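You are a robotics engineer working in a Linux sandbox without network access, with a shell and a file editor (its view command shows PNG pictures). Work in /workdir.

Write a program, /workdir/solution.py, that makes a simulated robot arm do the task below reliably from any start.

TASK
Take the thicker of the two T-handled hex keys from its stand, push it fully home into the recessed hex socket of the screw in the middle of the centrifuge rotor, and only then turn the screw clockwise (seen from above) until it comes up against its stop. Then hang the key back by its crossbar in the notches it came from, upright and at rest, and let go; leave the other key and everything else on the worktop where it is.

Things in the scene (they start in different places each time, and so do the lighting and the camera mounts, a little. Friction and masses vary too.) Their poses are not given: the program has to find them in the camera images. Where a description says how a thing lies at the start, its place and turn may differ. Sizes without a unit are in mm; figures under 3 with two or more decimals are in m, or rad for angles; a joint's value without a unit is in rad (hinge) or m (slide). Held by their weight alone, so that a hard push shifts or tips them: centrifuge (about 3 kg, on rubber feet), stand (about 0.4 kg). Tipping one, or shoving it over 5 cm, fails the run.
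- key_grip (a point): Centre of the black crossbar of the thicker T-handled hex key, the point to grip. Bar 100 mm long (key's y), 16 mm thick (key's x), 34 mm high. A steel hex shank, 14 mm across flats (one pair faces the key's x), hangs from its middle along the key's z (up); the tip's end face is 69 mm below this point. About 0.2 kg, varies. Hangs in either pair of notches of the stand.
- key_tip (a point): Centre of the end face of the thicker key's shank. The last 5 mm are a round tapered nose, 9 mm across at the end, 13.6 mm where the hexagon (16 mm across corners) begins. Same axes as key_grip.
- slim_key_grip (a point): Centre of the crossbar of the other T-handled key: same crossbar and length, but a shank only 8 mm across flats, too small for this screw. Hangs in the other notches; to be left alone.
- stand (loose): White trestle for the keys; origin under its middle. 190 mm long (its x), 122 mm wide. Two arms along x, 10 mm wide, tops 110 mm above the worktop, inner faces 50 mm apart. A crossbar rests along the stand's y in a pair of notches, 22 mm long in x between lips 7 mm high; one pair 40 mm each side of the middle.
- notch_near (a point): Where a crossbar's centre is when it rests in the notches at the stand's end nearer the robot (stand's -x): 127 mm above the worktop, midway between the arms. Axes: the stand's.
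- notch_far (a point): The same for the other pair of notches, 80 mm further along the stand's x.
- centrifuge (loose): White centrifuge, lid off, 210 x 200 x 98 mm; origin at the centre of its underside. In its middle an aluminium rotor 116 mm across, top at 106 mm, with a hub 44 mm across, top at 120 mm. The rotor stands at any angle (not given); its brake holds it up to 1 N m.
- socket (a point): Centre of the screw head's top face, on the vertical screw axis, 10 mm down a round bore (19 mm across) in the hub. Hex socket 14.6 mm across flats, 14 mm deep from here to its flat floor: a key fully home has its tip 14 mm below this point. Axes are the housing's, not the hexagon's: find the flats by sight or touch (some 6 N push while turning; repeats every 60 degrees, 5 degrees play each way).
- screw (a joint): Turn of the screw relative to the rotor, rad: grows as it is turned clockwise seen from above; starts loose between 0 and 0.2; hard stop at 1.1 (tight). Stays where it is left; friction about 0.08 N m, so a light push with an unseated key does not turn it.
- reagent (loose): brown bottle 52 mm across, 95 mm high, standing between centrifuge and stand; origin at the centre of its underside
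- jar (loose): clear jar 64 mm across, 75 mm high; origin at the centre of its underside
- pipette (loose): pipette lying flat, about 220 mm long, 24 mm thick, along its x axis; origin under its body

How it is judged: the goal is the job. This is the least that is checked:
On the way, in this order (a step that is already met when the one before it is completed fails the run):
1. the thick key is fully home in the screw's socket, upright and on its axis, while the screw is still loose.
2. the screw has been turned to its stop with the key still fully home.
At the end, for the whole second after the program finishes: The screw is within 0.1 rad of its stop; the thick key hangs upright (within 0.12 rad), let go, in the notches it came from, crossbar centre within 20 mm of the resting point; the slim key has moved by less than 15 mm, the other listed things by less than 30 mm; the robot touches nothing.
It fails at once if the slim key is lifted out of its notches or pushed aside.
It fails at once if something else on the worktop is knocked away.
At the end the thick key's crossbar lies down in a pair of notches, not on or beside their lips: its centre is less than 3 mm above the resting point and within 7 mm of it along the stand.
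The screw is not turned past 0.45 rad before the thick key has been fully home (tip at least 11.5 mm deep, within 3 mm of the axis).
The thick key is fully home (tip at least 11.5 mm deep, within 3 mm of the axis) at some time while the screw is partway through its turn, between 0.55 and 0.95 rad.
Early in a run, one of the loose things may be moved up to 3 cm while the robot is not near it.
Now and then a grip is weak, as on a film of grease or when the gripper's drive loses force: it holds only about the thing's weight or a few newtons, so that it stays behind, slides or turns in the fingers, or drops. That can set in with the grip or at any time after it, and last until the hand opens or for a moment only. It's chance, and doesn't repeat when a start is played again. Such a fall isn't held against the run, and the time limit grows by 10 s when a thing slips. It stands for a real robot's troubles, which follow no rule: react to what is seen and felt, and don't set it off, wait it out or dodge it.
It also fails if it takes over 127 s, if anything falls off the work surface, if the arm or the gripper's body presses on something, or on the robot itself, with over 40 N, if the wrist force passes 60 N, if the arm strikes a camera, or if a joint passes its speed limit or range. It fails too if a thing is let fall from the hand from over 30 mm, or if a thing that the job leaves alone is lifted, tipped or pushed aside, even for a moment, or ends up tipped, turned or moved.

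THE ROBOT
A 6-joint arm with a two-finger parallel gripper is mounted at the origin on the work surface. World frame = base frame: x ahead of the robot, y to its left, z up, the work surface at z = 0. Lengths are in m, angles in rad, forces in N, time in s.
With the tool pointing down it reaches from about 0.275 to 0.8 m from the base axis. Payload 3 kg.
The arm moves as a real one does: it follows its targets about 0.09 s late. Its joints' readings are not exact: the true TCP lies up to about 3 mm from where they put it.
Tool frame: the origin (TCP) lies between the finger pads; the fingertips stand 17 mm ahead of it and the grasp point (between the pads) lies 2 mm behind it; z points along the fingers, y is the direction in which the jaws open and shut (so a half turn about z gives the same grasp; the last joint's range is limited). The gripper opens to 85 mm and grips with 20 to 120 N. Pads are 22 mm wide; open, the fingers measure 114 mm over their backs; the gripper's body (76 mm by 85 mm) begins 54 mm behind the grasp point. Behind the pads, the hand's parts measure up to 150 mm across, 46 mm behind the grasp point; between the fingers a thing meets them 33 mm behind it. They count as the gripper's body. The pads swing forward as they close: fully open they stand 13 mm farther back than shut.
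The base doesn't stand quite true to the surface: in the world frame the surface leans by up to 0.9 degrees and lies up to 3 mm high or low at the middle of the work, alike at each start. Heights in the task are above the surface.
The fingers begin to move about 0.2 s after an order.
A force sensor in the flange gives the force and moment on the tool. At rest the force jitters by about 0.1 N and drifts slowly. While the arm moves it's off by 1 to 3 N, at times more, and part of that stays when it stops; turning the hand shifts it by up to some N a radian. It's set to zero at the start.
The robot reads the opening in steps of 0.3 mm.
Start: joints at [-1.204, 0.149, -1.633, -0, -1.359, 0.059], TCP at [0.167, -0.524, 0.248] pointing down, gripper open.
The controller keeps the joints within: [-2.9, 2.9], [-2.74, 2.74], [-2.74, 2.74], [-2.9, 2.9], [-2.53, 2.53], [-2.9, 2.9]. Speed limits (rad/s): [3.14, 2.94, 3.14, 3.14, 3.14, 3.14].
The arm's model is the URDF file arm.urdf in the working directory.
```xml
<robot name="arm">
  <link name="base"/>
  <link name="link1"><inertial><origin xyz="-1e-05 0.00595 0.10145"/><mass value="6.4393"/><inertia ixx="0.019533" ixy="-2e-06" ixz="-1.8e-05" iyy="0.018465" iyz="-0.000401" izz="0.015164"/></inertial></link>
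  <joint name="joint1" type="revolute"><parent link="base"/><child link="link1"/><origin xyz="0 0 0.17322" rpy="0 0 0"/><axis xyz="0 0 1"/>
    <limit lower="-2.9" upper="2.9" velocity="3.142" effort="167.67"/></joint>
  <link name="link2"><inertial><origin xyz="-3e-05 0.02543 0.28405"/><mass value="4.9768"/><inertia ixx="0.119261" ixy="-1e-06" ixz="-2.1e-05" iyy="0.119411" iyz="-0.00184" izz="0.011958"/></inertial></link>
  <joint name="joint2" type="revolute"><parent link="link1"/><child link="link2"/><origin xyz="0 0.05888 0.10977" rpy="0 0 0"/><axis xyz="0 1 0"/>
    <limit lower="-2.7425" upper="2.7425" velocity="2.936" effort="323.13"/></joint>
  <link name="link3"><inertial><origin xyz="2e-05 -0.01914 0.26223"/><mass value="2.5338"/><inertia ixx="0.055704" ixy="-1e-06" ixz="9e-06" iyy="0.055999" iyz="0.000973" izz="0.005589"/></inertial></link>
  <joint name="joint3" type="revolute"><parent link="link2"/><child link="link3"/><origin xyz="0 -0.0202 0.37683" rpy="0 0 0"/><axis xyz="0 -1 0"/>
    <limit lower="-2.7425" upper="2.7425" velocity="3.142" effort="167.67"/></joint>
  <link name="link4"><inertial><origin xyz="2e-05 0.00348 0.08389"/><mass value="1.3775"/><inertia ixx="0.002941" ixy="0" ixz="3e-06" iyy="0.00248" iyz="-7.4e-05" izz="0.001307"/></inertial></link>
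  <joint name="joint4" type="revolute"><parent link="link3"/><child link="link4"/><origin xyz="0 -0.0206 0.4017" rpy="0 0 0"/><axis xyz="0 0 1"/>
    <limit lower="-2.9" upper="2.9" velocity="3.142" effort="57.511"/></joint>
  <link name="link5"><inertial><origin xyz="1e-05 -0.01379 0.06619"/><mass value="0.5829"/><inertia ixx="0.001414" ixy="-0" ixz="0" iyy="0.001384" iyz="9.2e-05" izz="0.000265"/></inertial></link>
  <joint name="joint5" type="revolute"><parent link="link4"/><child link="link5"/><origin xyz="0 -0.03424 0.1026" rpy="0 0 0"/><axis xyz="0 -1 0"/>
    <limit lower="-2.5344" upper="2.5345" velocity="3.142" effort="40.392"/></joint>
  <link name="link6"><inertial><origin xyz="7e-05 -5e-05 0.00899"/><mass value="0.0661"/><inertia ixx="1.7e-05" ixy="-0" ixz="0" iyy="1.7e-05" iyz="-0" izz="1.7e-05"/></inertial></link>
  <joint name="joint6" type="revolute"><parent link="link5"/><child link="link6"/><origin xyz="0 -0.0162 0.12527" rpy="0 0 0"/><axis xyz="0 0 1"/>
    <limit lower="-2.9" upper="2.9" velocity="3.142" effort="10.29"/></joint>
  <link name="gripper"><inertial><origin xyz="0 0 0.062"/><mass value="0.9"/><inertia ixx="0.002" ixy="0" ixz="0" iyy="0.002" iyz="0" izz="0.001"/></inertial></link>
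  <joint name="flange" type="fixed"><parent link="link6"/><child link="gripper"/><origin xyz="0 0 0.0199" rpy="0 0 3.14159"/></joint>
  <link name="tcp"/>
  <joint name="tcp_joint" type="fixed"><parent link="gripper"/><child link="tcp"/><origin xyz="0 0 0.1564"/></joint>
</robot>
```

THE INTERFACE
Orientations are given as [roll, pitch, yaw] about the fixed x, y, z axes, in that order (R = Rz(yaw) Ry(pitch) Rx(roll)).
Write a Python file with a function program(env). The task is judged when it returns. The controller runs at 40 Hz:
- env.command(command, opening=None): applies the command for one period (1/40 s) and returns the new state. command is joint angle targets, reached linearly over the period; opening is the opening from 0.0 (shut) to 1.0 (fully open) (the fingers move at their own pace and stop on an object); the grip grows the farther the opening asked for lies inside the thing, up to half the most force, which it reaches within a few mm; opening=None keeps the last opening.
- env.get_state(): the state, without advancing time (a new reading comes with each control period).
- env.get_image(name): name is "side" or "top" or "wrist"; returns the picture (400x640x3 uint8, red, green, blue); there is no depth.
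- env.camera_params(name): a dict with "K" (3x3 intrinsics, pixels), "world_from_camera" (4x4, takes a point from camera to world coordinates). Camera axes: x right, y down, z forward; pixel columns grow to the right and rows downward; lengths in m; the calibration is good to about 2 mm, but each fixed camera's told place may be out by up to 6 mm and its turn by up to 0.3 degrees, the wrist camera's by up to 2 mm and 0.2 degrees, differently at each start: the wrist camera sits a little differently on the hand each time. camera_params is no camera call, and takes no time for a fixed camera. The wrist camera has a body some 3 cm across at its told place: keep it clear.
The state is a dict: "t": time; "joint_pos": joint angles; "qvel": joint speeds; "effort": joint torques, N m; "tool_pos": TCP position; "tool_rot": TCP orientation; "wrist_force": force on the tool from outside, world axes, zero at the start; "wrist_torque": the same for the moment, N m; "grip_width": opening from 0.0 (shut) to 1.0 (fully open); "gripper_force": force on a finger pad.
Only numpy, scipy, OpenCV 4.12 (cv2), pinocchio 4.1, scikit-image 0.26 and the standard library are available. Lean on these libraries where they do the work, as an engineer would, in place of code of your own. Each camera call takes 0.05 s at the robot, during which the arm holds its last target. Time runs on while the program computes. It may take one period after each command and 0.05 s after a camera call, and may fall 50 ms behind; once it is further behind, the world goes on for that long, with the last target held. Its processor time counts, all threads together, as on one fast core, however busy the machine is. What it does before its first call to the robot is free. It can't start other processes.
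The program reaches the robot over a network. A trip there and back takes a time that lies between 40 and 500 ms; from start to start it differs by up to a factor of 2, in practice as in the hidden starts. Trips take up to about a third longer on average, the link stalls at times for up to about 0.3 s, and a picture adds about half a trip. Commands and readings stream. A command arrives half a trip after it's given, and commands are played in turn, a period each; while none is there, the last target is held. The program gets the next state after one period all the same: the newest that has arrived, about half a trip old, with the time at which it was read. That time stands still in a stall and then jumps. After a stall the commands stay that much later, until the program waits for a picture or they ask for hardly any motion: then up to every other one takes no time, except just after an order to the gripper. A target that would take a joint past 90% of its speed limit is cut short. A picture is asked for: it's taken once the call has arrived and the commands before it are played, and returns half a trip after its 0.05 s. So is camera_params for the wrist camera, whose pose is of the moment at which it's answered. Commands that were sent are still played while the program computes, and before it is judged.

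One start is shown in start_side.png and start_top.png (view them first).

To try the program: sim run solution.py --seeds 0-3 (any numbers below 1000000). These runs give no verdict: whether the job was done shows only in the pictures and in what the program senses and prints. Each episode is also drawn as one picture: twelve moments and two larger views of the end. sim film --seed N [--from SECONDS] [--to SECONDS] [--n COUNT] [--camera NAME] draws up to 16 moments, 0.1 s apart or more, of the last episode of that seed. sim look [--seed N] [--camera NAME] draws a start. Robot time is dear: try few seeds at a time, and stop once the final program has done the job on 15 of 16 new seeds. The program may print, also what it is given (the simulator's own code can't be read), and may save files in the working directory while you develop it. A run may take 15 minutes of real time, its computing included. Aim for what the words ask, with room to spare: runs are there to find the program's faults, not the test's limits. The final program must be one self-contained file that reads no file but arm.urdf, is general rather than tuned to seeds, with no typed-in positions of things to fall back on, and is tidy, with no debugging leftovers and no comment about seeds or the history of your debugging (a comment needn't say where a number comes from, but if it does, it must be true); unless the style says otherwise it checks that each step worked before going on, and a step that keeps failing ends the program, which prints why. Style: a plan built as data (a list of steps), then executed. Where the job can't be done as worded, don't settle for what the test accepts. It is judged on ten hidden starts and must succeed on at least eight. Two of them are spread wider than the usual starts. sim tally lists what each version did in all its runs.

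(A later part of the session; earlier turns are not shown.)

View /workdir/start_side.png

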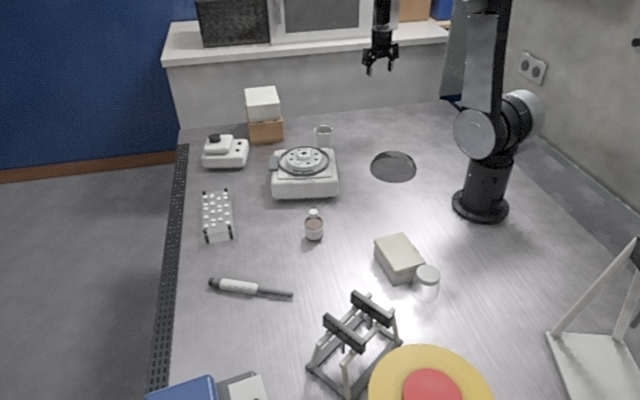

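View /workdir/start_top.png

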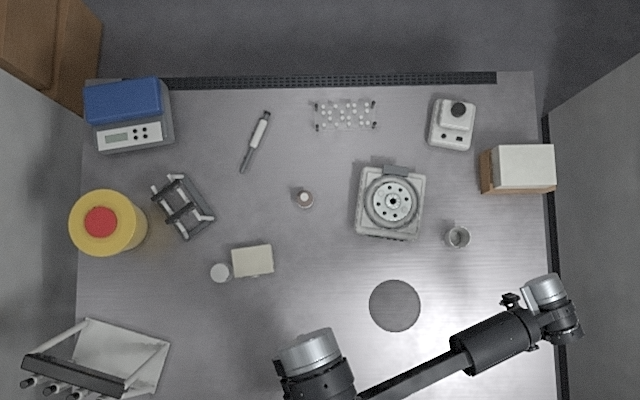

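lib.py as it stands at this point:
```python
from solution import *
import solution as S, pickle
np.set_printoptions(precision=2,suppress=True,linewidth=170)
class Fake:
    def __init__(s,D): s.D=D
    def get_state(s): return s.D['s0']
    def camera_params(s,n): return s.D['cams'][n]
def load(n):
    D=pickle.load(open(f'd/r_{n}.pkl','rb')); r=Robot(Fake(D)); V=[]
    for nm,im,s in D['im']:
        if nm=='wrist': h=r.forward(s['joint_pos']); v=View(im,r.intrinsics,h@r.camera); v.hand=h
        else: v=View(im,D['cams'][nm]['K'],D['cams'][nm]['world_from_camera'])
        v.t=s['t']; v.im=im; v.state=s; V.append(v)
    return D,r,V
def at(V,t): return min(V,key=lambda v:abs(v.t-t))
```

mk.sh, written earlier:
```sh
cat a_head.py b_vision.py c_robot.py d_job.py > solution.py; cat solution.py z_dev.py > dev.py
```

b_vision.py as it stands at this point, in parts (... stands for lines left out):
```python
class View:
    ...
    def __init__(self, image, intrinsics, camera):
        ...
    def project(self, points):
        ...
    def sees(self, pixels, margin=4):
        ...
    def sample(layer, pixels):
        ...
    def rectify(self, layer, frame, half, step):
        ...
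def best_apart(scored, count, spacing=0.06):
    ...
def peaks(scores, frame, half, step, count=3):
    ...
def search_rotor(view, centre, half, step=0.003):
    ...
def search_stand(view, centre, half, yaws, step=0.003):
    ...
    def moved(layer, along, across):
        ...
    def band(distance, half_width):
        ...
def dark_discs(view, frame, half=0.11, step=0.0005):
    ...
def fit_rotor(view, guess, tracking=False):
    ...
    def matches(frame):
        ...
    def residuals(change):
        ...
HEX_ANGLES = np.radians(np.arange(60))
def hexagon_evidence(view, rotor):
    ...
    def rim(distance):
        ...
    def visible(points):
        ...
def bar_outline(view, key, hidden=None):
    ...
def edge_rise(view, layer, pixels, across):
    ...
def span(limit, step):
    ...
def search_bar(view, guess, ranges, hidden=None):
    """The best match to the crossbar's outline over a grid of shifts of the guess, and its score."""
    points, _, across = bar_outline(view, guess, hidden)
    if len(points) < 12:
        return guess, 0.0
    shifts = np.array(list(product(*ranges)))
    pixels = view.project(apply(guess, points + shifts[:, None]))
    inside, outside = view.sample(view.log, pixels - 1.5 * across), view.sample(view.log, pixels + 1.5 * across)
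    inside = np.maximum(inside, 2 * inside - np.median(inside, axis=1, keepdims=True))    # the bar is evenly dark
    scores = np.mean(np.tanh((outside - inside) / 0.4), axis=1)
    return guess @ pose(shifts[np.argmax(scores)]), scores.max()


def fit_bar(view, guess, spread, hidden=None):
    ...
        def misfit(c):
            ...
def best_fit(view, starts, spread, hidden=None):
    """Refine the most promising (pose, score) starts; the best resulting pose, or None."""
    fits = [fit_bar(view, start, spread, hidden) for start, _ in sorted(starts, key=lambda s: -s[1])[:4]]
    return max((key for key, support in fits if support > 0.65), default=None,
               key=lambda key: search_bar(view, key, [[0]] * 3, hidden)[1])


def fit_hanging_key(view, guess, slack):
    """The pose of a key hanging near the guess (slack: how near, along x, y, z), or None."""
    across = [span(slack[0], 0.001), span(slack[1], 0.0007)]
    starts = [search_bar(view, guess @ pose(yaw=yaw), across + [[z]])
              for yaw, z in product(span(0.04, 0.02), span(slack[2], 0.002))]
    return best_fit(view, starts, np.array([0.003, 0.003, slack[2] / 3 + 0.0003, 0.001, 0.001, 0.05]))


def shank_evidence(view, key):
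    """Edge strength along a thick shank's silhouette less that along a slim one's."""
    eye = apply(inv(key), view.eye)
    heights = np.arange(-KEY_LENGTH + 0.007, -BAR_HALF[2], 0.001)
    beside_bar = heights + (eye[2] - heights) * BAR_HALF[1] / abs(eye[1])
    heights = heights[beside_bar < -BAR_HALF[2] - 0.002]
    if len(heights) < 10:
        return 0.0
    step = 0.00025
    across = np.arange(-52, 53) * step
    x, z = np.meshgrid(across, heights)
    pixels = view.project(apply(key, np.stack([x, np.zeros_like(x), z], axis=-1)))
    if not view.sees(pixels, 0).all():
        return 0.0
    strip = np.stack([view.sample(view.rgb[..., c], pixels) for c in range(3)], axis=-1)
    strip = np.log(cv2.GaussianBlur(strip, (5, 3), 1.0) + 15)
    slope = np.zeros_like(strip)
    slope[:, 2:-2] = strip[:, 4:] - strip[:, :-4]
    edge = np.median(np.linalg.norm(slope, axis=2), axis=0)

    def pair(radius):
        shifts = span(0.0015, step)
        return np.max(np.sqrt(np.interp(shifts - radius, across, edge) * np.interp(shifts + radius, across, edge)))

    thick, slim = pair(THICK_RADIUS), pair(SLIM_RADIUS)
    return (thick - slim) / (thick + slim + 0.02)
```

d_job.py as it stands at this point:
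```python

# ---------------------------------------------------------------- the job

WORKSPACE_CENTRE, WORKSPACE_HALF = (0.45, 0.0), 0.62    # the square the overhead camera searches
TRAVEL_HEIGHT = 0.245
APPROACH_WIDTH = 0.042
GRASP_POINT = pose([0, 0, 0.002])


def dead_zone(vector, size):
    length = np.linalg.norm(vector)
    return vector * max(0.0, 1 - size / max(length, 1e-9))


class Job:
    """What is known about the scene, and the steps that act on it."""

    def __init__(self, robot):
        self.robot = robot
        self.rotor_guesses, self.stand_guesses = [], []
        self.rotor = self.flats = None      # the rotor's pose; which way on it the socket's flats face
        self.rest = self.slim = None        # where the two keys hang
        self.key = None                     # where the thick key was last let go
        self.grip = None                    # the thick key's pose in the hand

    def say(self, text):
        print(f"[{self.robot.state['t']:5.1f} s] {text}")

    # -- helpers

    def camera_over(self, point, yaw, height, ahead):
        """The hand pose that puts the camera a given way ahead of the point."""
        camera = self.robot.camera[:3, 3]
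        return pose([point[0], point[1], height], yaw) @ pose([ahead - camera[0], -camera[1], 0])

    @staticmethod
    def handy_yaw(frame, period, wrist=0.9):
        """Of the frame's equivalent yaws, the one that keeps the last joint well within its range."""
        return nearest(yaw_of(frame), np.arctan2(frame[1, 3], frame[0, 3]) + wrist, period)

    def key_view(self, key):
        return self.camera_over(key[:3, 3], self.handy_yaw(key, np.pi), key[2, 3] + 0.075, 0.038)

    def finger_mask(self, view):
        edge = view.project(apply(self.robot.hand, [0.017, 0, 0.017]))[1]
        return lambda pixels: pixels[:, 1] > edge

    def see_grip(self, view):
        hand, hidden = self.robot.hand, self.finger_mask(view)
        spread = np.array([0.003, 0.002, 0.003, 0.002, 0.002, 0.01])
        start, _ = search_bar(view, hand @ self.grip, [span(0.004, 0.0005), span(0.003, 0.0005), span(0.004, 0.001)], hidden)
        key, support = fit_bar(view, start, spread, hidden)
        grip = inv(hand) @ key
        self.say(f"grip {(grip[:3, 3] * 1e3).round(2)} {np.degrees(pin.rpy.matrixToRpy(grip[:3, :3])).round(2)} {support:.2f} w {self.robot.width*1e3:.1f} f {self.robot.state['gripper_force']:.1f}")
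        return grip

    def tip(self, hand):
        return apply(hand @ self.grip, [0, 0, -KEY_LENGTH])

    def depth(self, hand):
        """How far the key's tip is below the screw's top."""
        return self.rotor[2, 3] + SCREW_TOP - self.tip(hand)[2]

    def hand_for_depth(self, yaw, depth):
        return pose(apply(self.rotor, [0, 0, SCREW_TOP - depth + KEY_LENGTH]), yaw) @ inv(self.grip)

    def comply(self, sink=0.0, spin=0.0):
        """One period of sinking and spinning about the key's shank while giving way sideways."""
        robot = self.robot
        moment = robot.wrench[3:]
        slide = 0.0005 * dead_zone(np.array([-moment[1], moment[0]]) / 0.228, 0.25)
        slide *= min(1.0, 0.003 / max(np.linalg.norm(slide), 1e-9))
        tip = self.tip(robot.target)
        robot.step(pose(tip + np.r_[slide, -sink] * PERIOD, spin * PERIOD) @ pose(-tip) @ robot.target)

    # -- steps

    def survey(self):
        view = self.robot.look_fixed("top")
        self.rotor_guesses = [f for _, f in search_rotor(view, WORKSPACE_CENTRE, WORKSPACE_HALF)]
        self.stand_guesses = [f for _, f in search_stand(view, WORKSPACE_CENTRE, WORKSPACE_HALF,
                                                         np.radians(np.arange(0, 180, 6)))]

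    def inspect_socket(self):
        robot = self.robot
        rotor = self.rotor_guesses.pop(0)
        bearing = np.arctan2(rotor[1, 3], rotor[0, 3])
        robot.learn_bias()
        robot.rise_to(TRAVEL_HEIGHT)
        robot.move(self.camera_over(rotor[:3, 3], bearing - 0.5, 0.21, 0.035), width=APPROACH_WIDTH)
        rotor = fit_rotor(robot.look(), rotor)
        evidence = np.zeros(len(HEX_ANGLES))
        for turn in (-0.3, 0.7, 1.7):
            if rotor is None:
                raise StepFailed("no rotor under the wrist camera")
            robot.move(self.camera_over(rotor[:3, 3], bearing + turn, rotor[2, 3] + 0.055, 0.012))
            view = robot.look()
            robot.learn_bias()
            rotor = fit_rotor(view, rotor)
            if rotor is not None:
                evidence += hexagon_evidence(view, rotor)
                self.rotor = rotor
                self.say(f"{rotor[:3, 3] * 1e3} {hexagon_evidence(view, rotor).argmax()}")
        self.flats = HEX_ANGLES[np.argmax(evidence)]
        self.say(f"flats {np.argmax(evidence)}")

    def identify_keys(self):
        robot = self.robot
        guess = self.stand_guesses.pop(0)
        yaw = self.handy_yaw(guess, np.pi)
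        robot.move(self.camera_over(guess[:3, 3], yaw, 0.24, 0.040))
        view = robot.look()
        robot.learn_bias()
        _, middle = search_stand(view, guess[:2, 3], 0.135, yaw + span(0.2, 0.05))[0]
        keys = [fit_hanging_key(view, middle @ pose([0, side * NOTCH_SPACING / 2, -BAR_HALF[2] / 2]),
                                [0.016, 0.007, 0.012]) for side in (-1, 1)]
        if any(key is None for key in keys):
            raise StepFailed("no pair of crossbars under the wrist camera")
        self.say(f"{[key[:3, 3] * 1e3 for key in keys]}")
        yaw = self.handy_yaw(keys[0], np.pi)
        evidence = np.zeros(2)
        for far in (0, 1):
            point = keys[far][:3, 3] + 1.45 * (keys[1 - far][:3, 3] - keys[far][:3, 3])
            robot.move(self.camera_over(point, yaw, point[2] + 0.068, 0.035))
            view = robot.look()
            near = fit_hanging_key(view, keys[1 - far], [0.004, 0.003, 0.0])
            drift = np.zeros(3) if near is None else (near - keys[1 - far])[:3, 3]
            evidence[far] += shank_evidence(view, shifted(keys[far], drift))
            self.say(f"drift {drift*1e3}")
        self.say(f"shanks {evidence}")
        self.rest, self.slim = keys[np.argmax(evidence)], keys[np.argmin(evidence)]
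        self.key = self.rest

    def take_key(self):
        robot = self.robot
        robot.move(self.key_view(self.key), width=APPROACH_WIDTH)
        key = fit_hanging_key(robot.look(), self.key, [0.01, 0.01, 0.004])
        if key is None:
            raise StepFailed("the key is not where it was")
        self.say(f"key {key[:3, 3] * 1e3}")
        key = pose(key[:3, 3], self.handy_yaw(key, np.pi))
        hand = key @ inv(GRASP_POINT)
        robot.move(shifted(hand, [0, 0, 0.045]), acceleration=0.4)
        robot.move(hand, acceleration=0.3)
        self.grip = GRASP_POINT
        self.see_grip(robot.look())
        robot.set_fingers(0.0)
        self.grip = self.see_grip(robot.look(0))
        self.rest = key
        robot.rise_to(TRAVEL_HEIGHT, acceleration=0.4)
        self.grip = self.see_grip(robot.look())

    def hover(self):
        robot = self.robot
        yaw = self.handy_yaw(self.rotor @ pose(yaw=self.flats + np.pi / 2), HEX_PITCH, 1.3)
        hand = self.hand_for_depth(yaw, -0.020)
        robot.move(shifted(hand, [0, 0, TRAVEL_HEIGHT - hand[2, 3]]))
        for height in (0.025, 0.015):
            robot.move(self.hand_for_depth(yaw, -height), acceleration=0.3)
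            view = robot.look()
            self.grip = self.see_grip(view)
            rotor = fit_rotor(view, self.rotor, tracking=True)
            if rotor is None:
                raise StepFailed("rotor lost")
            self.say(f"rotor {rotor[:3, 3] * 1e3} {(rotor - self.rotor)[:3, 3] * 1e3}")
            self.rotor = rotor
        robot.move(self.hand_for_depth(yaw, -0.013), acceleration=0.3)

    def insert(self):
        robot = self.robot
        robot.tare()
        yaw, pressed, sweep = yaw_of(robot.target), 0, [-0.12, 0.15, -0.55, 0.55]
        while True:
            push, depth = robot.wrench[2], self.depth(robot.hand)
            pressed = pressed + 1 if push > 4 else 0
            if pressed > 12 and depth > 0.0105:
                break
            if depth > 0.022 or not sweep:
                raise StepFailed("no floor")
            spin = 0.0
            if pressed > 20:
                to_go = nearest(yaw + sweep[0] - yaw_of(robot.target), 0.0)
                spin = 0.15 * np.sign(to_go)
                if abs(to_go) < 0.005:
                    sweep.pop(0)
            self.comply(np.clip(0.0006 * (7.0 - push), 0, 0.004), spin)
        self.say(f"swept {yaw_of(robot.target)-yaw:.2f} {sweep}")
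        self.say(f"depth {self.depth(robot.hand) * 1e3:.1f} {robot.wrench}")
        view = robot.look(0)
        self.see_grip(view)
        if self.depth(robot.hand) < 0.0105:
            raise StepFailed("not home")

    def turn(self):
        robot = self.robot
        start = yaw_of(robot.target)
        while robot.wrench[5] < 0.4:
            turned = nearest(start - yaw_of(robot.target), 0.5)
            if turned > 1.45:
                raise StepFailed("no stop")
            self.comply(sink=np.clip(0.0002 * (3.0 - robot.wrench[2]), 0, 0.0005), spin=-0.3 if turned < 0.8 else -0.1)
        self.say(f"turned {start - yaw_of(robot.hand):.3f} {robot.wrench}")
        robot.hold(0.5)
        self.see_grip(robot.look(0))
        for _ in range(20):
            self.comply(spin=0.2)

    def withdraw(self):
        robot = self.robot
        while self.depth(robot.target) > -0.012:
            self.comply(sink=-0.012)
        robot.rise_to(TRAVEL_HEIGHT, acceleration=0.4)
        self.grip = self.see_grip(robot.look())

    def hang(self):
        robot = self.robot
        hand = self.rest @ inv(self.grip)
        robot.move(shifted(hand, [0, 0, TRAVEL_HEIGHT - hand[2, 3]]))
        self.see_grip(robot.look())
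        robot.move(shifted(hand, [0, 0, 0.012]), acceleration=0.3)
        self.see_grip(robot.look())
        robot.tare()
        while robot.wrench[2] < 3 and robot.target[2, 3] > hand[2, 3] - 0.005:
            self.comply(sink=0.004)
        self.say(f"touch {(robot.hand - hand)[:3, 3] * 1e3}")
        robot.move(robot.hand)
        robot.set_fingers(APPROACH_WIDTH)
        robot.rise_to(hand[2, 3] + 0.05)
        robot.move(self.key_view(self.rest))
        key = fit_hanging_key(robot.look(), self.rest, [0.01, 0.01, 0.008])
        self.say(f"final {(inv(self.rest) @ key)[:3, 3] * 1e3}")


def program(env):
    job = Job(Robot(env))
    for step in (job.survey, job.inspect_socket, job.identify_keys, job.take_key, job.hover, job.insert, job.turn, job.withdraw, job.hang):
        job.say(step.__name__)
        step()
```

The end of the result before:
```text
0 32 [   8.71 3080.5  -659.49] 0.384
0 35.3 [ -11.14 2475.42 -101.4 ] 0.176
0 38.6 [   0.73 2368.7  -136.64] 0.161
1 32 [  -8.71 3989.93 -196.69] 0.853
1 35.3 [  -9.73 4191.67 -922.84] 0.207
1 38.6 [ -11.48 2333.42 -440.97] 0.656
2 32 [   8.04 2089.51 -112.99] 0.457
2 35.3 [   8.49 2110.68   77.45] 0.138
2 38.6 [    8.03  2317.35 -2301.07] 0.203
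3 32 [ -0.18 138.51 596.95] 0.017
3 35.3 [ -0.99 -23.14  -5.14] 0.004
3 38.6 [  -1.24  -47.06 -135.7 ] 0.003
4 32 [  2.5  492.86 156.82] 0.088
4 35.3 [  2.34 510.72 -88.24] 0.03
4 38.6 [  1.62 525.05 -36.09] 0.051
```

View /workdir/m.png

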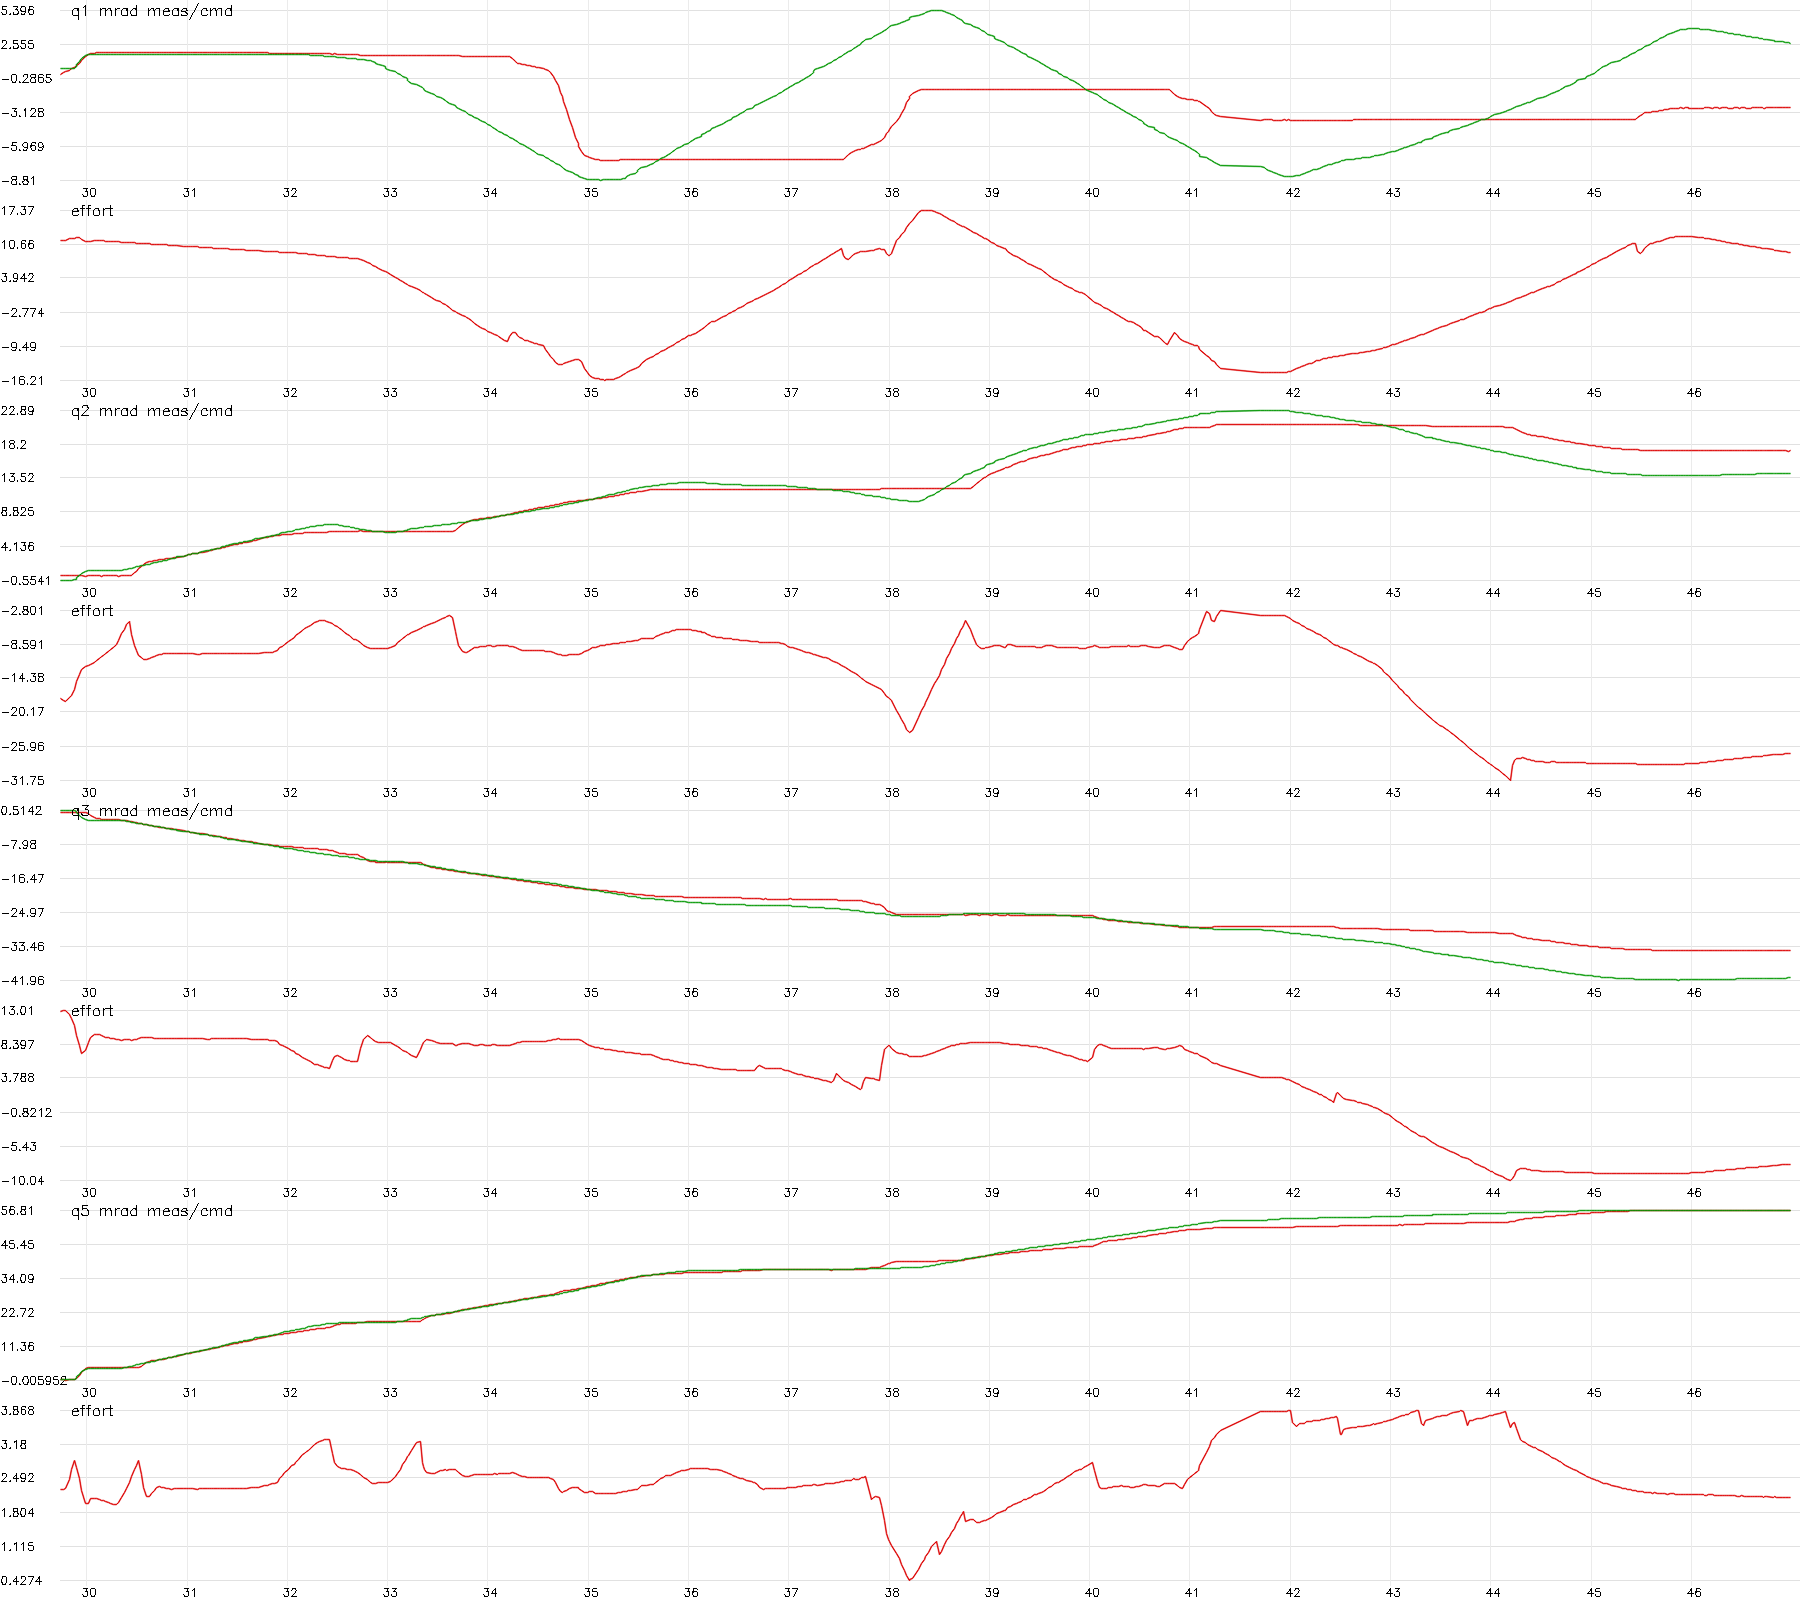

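```bash
cd /workdir; python - <<'E'
from lib import *
rows=[]
for n in ['0136','2650','4084','7115']:
    D,r,V=load(n); rows.append(np.hstack([cv2.resize(v.im[130:290,285:395],None,fx=3,fy=3,interpolation=cv2.INTER_CUBIC) for v in V[-6:]]))
cv2.imwrite('m.png',np.vstack(rows)[...,::-1])
E
sim film --seed 3 --from 41.8 --to 52 --n 12 --camera wrist
```

View /workdir/m.png

```text
picture: /workdir/pics/part_0_3.png
```

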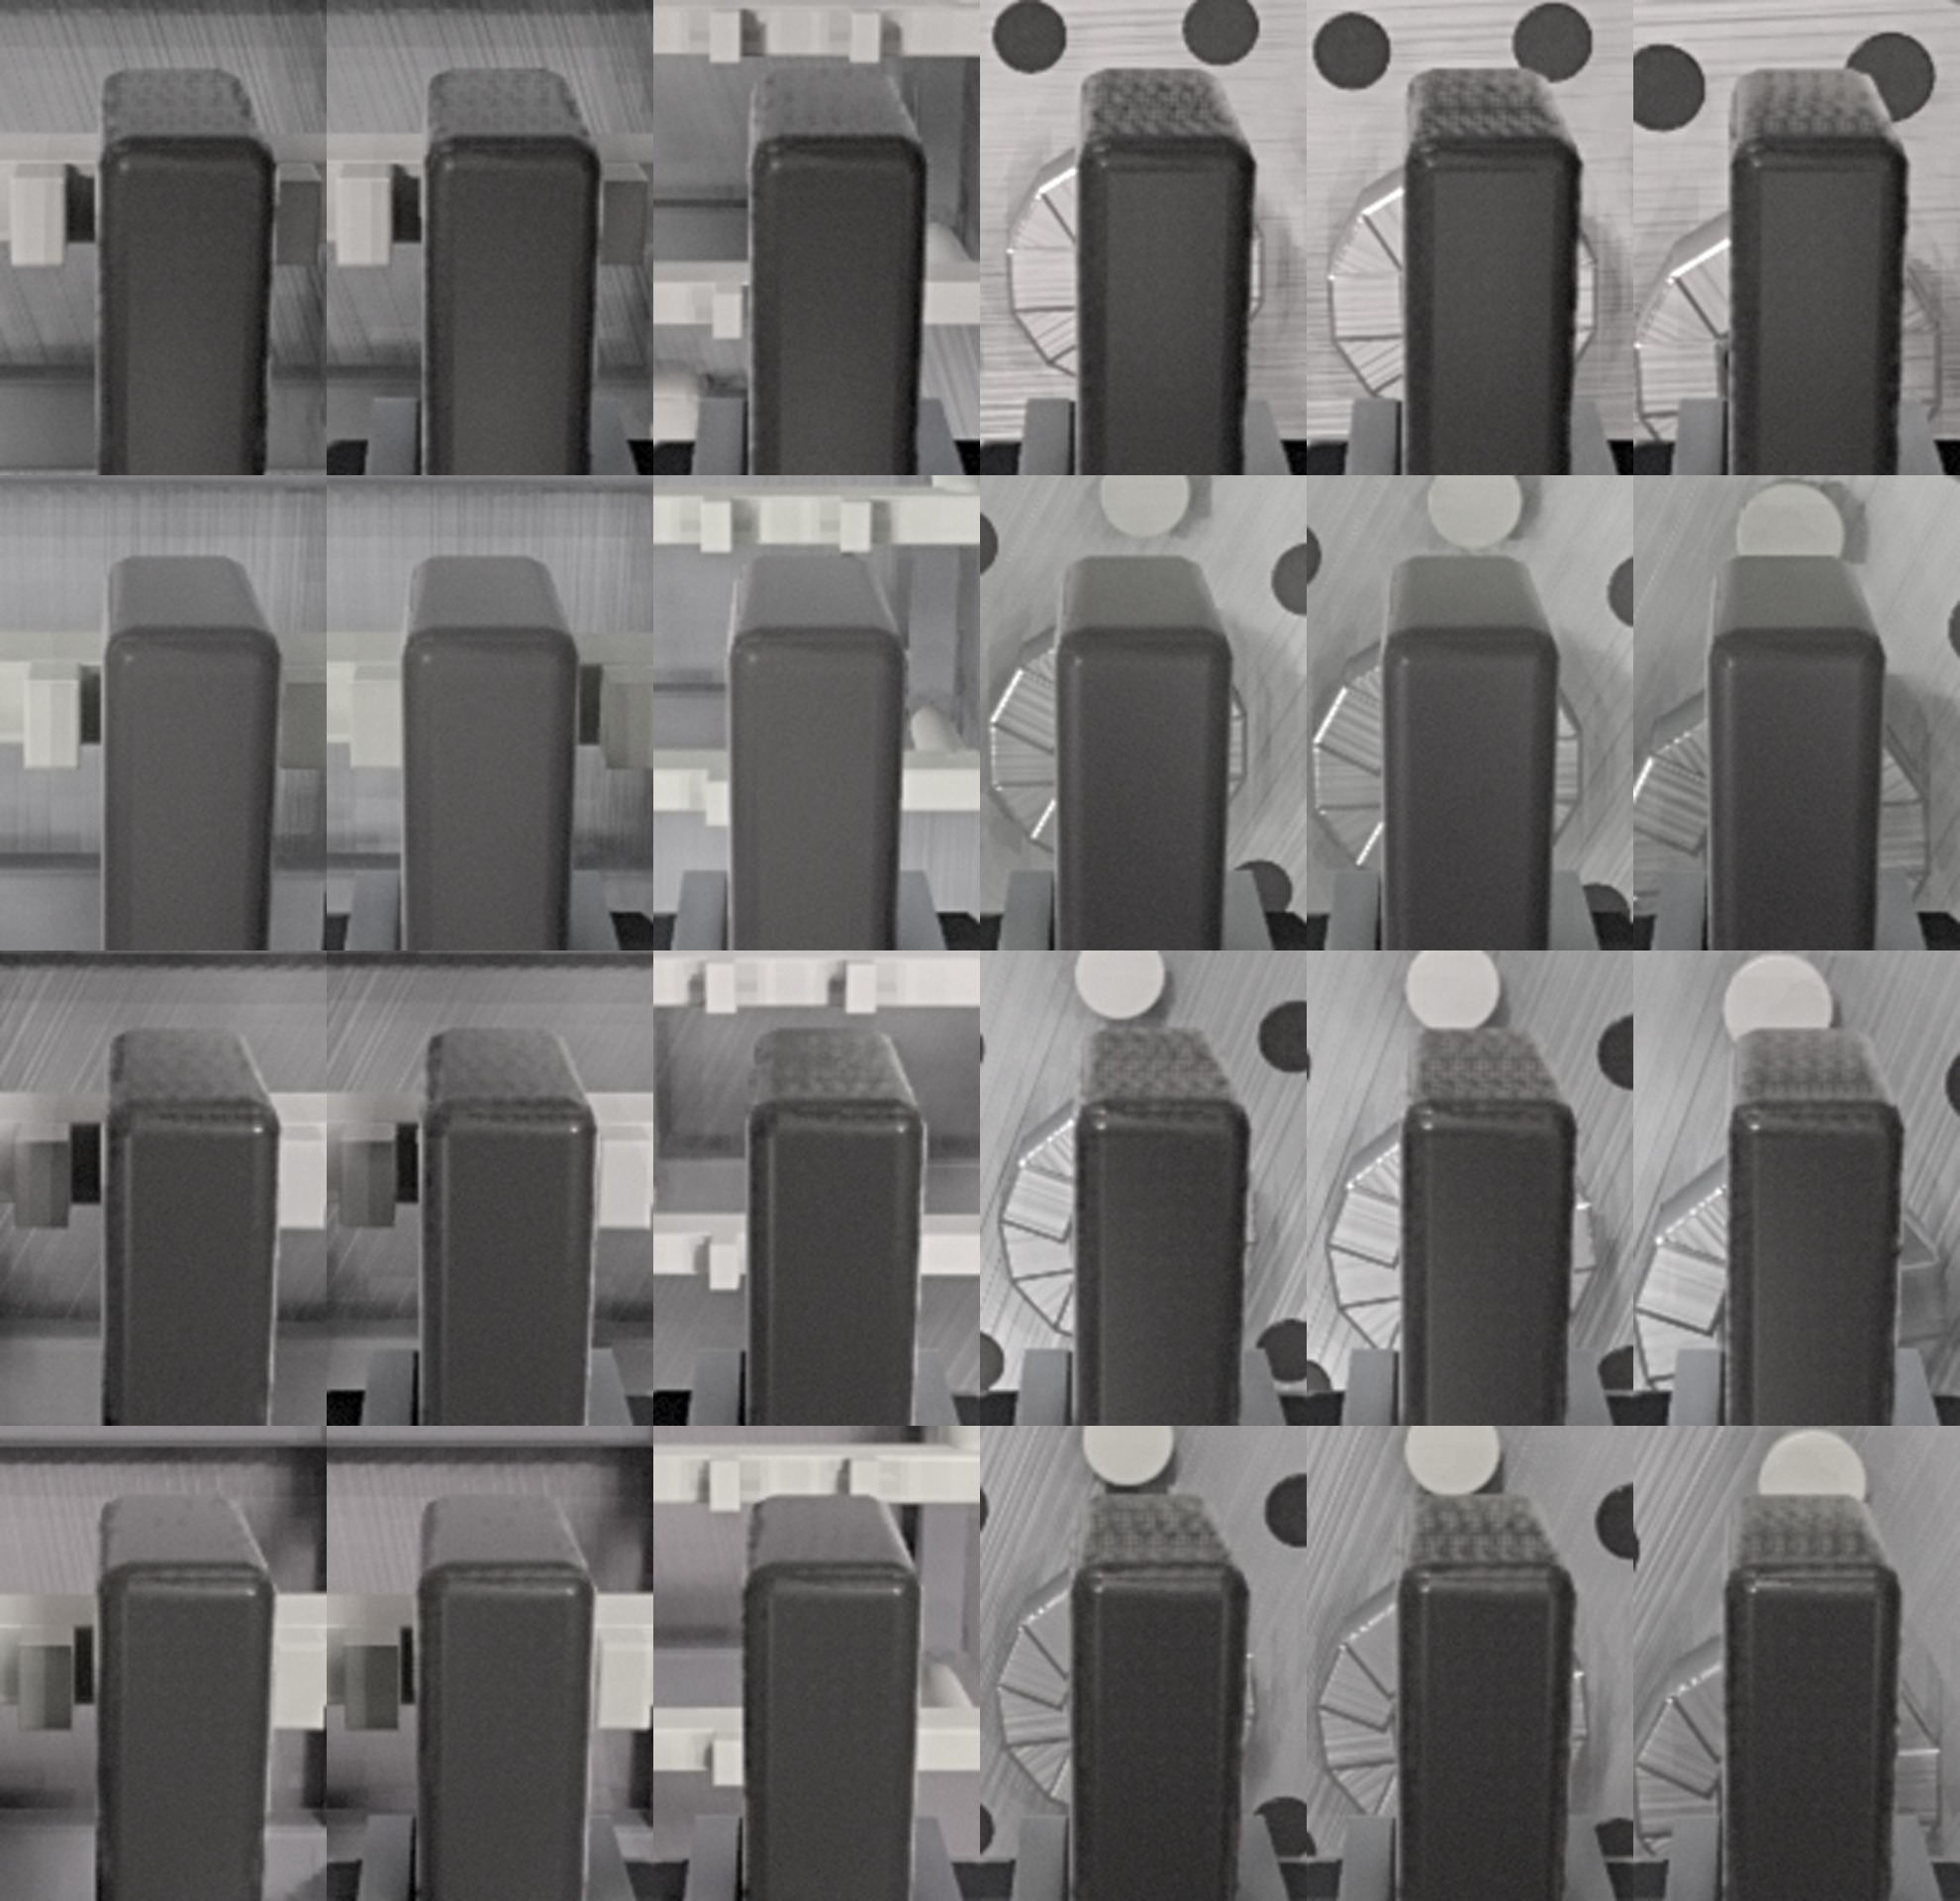

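View /workdir/pics/part_0_3.png

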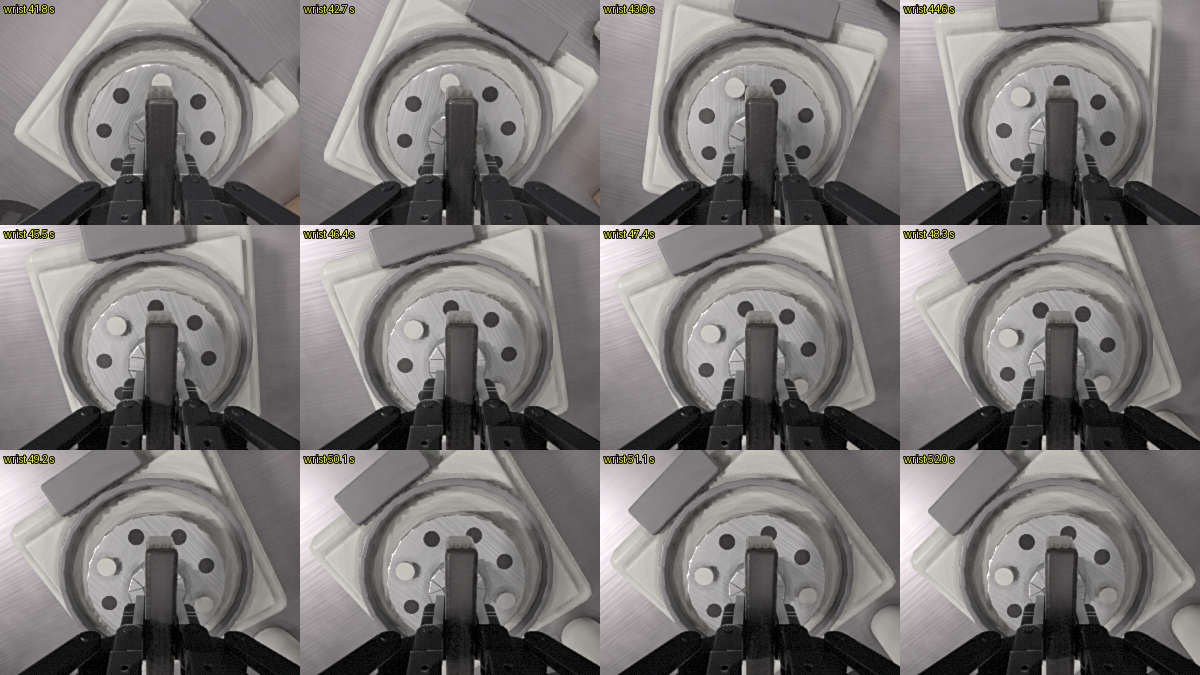

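```bash
cd /workdir; python - <<'E'
s=open('b_vision.py').read()
a=s.index("    inside, outside = view.sample"); b=s.index("    return guess @ pose(shifts")
s=s[:a]+'''    scores = np.zeros(len(shifts))
    for distance, weight in ((1.5, 0.5), (4, 0.25), (7, 0.25)):
        inside = view.sample(view.log, pixels - distance * across)
        inside = np.maximum(inside, 2 * inside - np.median(inside, axis=1, keepdims=True))   # evenly dark
        outside = view.sample(view.log, pixels + distance * across)
        scores += weight * np.mean(np.tanh((outside - inside) / 0.4), axis=1)
'''+s[b:]
a=s.index("def fit_hanging_key"); b=s.index("def shank_evidence")
s=s[:a]+'''def fit_free_key(view, guess, slack, turn=0.04):
    """The pose of a key near the guess, or None; it may be off by slack along x, y, z and by turn in yaw."""
    def search(start, along, across, heights):
        return search_bar(view, start, [span(*along), span(*across), heights])

    start, _ = max((search(guess @ pose(yaw=yaw), (slack[0], 0.002), (slack[1], 0.001), span(slack[2], 0.004))
                    for yaw in span(turn, 0.04)), key=lambda found: found[1])
    start[2, 3] = guess[2, 3]
    starts = [search(start @ pose(yaw=yaw), (0.006, 0.001), (0.003, 0.0006), [z])
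              for yaw, z in product(span(0.02, 0.02), span(slack[2], 0.002))]
    return best_fit(view, starts, np.array([0.003, 0.003, slack[2] / 3 + 0.0003, 0.001, 0.001, 0.05]))


def fit_held_key(view, hand, grip):
    """The key's pose in the hand, or None: the grip as given, unless the picture shows it has slipped."""
    fingertips = view.project(apply(hand, [0.011, 0, -0.017]))[1] - 3

    def hidden(pixels):
        return pixels[:, 1] > fingertips

    def score(key):
        return search_bar(view, key, [[0]] * 3, hidden)[1]

    same, support = fit_bar(view, hand @ grip, np.array([0.0005, 0.001, 0.0005, 0.001, 0.001, 0.005]), hidden)
    starts = [search_bar(view, hand @ grip @ pose([0, 0, z], pitch=pitch), [span(0.02, 0.001), [0], [0]], hidden)
              for pitch, z in product(span(0.45, 0.15), np.arange(-0.036, 0.019, 0.003))]
    other = best_fit(view, starts, np.array([0.003, 0.0005, 0.004, 0.001, 0.05, 0.02]), hidden)
    return same, support, score(same), other, None if other is None else score(other)


'''+s[b:]
open('b_vision.py','w').write(s)
E
sed -i 's/fit_hanging_key/fit_free_key/' d_job.py; sh mk.sh; cat > t12.py <<'E'
from lib import *
import time
f=lambda g:np.r_[g[:3,3]*1e3,np.degrees(pin.rpy.matrixToRpy(g[:3,:3]))]
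for n,g in [('0136',[-.2,-.6,2]),('2650',[-1.5,1.4,2.3]),('4084',[-1.5,-.2,1.7]),('7115',[-.1,.2,2.5])]:
    D,r,V=load(n); g=pose(np.array(g)/1e3); print(n)
    for v in V[-5:]:
        t=time.time(); a,su,sa,b,sb=fit_held_key(v,v.hand,g); print(f(inv(v.hand)@a),round(su,2),round(sa,2),f(inv(v.hand)@b),round(sb,2),round(time.time()-t,2),end=' | ')
        for d in (pose([0,0,.004]),pose([0,0,-.008]),pose([.003,0,0]),pose(pitch=.1)):
            a,su,sa,b,sb=fit_held_key(v,v.hand,g@d); print(round(su,2),round(sa,2),end='; ')
        print()
E
python t12.py
```

```text
0136
[-0.25 -0.45  1.99 -0.   -0.   -0.01] 1.0 0.77 [ 2.33 -0.62 -3.51 -0.03 -8.03  0.19] 0.77 0.15 | 1.0 0.75; 1.0 0.78; 0.58 0.22; 0.45 0.46; 
[-0.12 -0.55  2.16  0.   -0.    0.05] 1.0 0.84 [-3.2  -0.41 13.1  -0.04 15.56 -0.14] 0.84 0.15 | 1.0 0.82; 1.0 0.85; 0.46 0.33; 0.45 0.48; 
[-0.08 -0.43  2.37 -0.   -0.   -0.  ] 1.0 0.82 [ 3.17 -0.5  -1.25 -0.04 -8.37  0.25] 0.82 0.14 | 1.0 0.81; 0.95 0.82; 0.67 0.47; 0.64 0.35; 
[-0.1  -0.41  2.49 -0.   -0.   -0.02] 1.0 0.8 [ 3.01 -0.57 -1.35 -0.05 -8.24  0.34] 0.8 0.15 | 1.0 0.79; 0.96 0.5; 0.96 0.51; 0.96 0.53; 
[-0.11 -0.39  2.4  -0.   -0.    0.01] 1.0 0.8 [ 3.09 -0.48 -1.26 -0.04 -8.32  0.25] 0.81 0.15 | 0.95 0.77; 0.7 0.57; 0.74 0.55; 0.82 0.56; 
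2650
[-1.54  1.57  2.34 -0.   -0.    0.05] 1.0 0.62 [ 1.32  1.35 -2.09 -0.05 -8.    0.35] 0.62 0.15 | 1.0 0.58; 1.0 0.62; 0.45 0.32; 0.45 0.36; 
[-1.47  1.5   2.59 -0.   -0.   -0.05] 0.95 0.69 [-1.15  1.58  3.18  0.   -0.38 -0.13] 0.7 0.16 | 1.0 0.66; 0.95 0.69; 0.45 0.4; 0.45 0.45; 
[-1.47  1.52  2.68 -0.   -0.   -0.  ] 1.0 0.74 [-1.13  1.5   3.04 -0.   -0.57  0.06] 0.74 0.13 | 1.0 0.71; 1.0 0.74; 0.45 0.42; 0.45 0.45; 
[-1.48  1.54  2.6  -0.   -0.   -0.02] 1.0 0.73 [ 1.55  1.42 -1.98 -0.03 -8.38  0.18] 0.73 0.14 | 1.0 0.7; 1.0 0.72; 0.45 0.44; 0.45 0.48; 
[-1.63  1.52  2.39 -0.   -0.    0.04] 1.0 0.71 [-1.34  1.42  2.07 -0.   -0.81  0.2 ] 0.71 0.14 | 1.0 0.68; 1.0 0.71; 0.45 0.41; 0.45 0.41; 
4084
[-1.48 -0.17  1.43  0.    0.   -0.03] 1.0 0.51 [ 1.   -0.28 -4.52 -0.01 -8.01  0.05] 0.55 0.14 | 1.0 0.51; 1.0 0.53; 0.5 0.27; 0.64 0.37; 
[-1.44 -0.15  1.75  0.   -0.    0.01] 1.0 0.7 [-1.39 -0.16  1.96 -0.    0.01  0.06] 0.7 0.14 | 1.0 0.7; 1.0 0.7; 0.45 0.27; 0.5 0.34; 
[-1.38 -0.16  1.77 -0.   -0.   -0.  ] 1.0 0.72 [ 1.47 -0.19 -3.03 -0.02 -8.17  0.12] 0.72 0.15 | 1.0 0.72; 1.0 0.72; 0.55 0.36; 0.68 0.52; 
[-1.41 -0.09  1.92 -0.   -0.    0.01] 1.0 0.69 [  7.36  -0.41  -9.17  -0.22 -20.3    0.57] 0.7 0.14 | 1.0 0.7; 0.73 0.48; 0.73 0.46; 0.73 0.48; 
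[-1.53 -0.12  1.83  0.   -0.   -0.  ] 1.0 0.65 [ 1.48 -0.23 -2.98 -0.03 -8.44  0.2 ] 0.65 0.14 | 1.0 0.64; 0.86 0.5; 0.91 0.52; 0.91 0.5; 
7115
[-0.13  0.22  2.51  0.   -0.   -0.05] 1.0 0.65 [-3.24  0.31 14.51 -0.06 16.87 -0.2 ] 0.66 0.15 | 1.0 0.63; 1.0 0.65; 0.46 0.26; 0.45 0.44; 
[-0.01  0.33  2.99 -0.   -0.    0.01] 1.0 0.73 [ 0.35  0.3   4.1  -0.   -0.21  0.13] 0.73 0.14 | 1.0 0.73; 1.0 0.73; 0.54 0.35; 0.45 0.48; 
[-0.03  0.16  2.76  0.   -0.   -0.02] 1.0 0.58 [  3.93   0.25  -6.38   0.03 -16.26  -0.11] 0.74 0.13 | 1.0 0.59; 0.67 0.3; 0.58 0.41; 0.67 0.35; 
[-0.09  0.14  2.75  0.   -0.    0.  ] 1.0 0.51 [  3.78   0.2   -5.67   0.02 -15.79  -0.07] 0.74 0.14 | 1.0 0.54; 0.88 0.45; 0.83 0.47; 0.96 0.49; 
[-0.22  0.1   2.67  0.   -0.    0.06] 1.0 0.46 [  7.81   0.13 -11.22  -0.02 -23.91   0.05] 0.76 0.16 | 1.0 0.45; 0.83 0.45; 0.71 0.51; 0.88 0.45;
```

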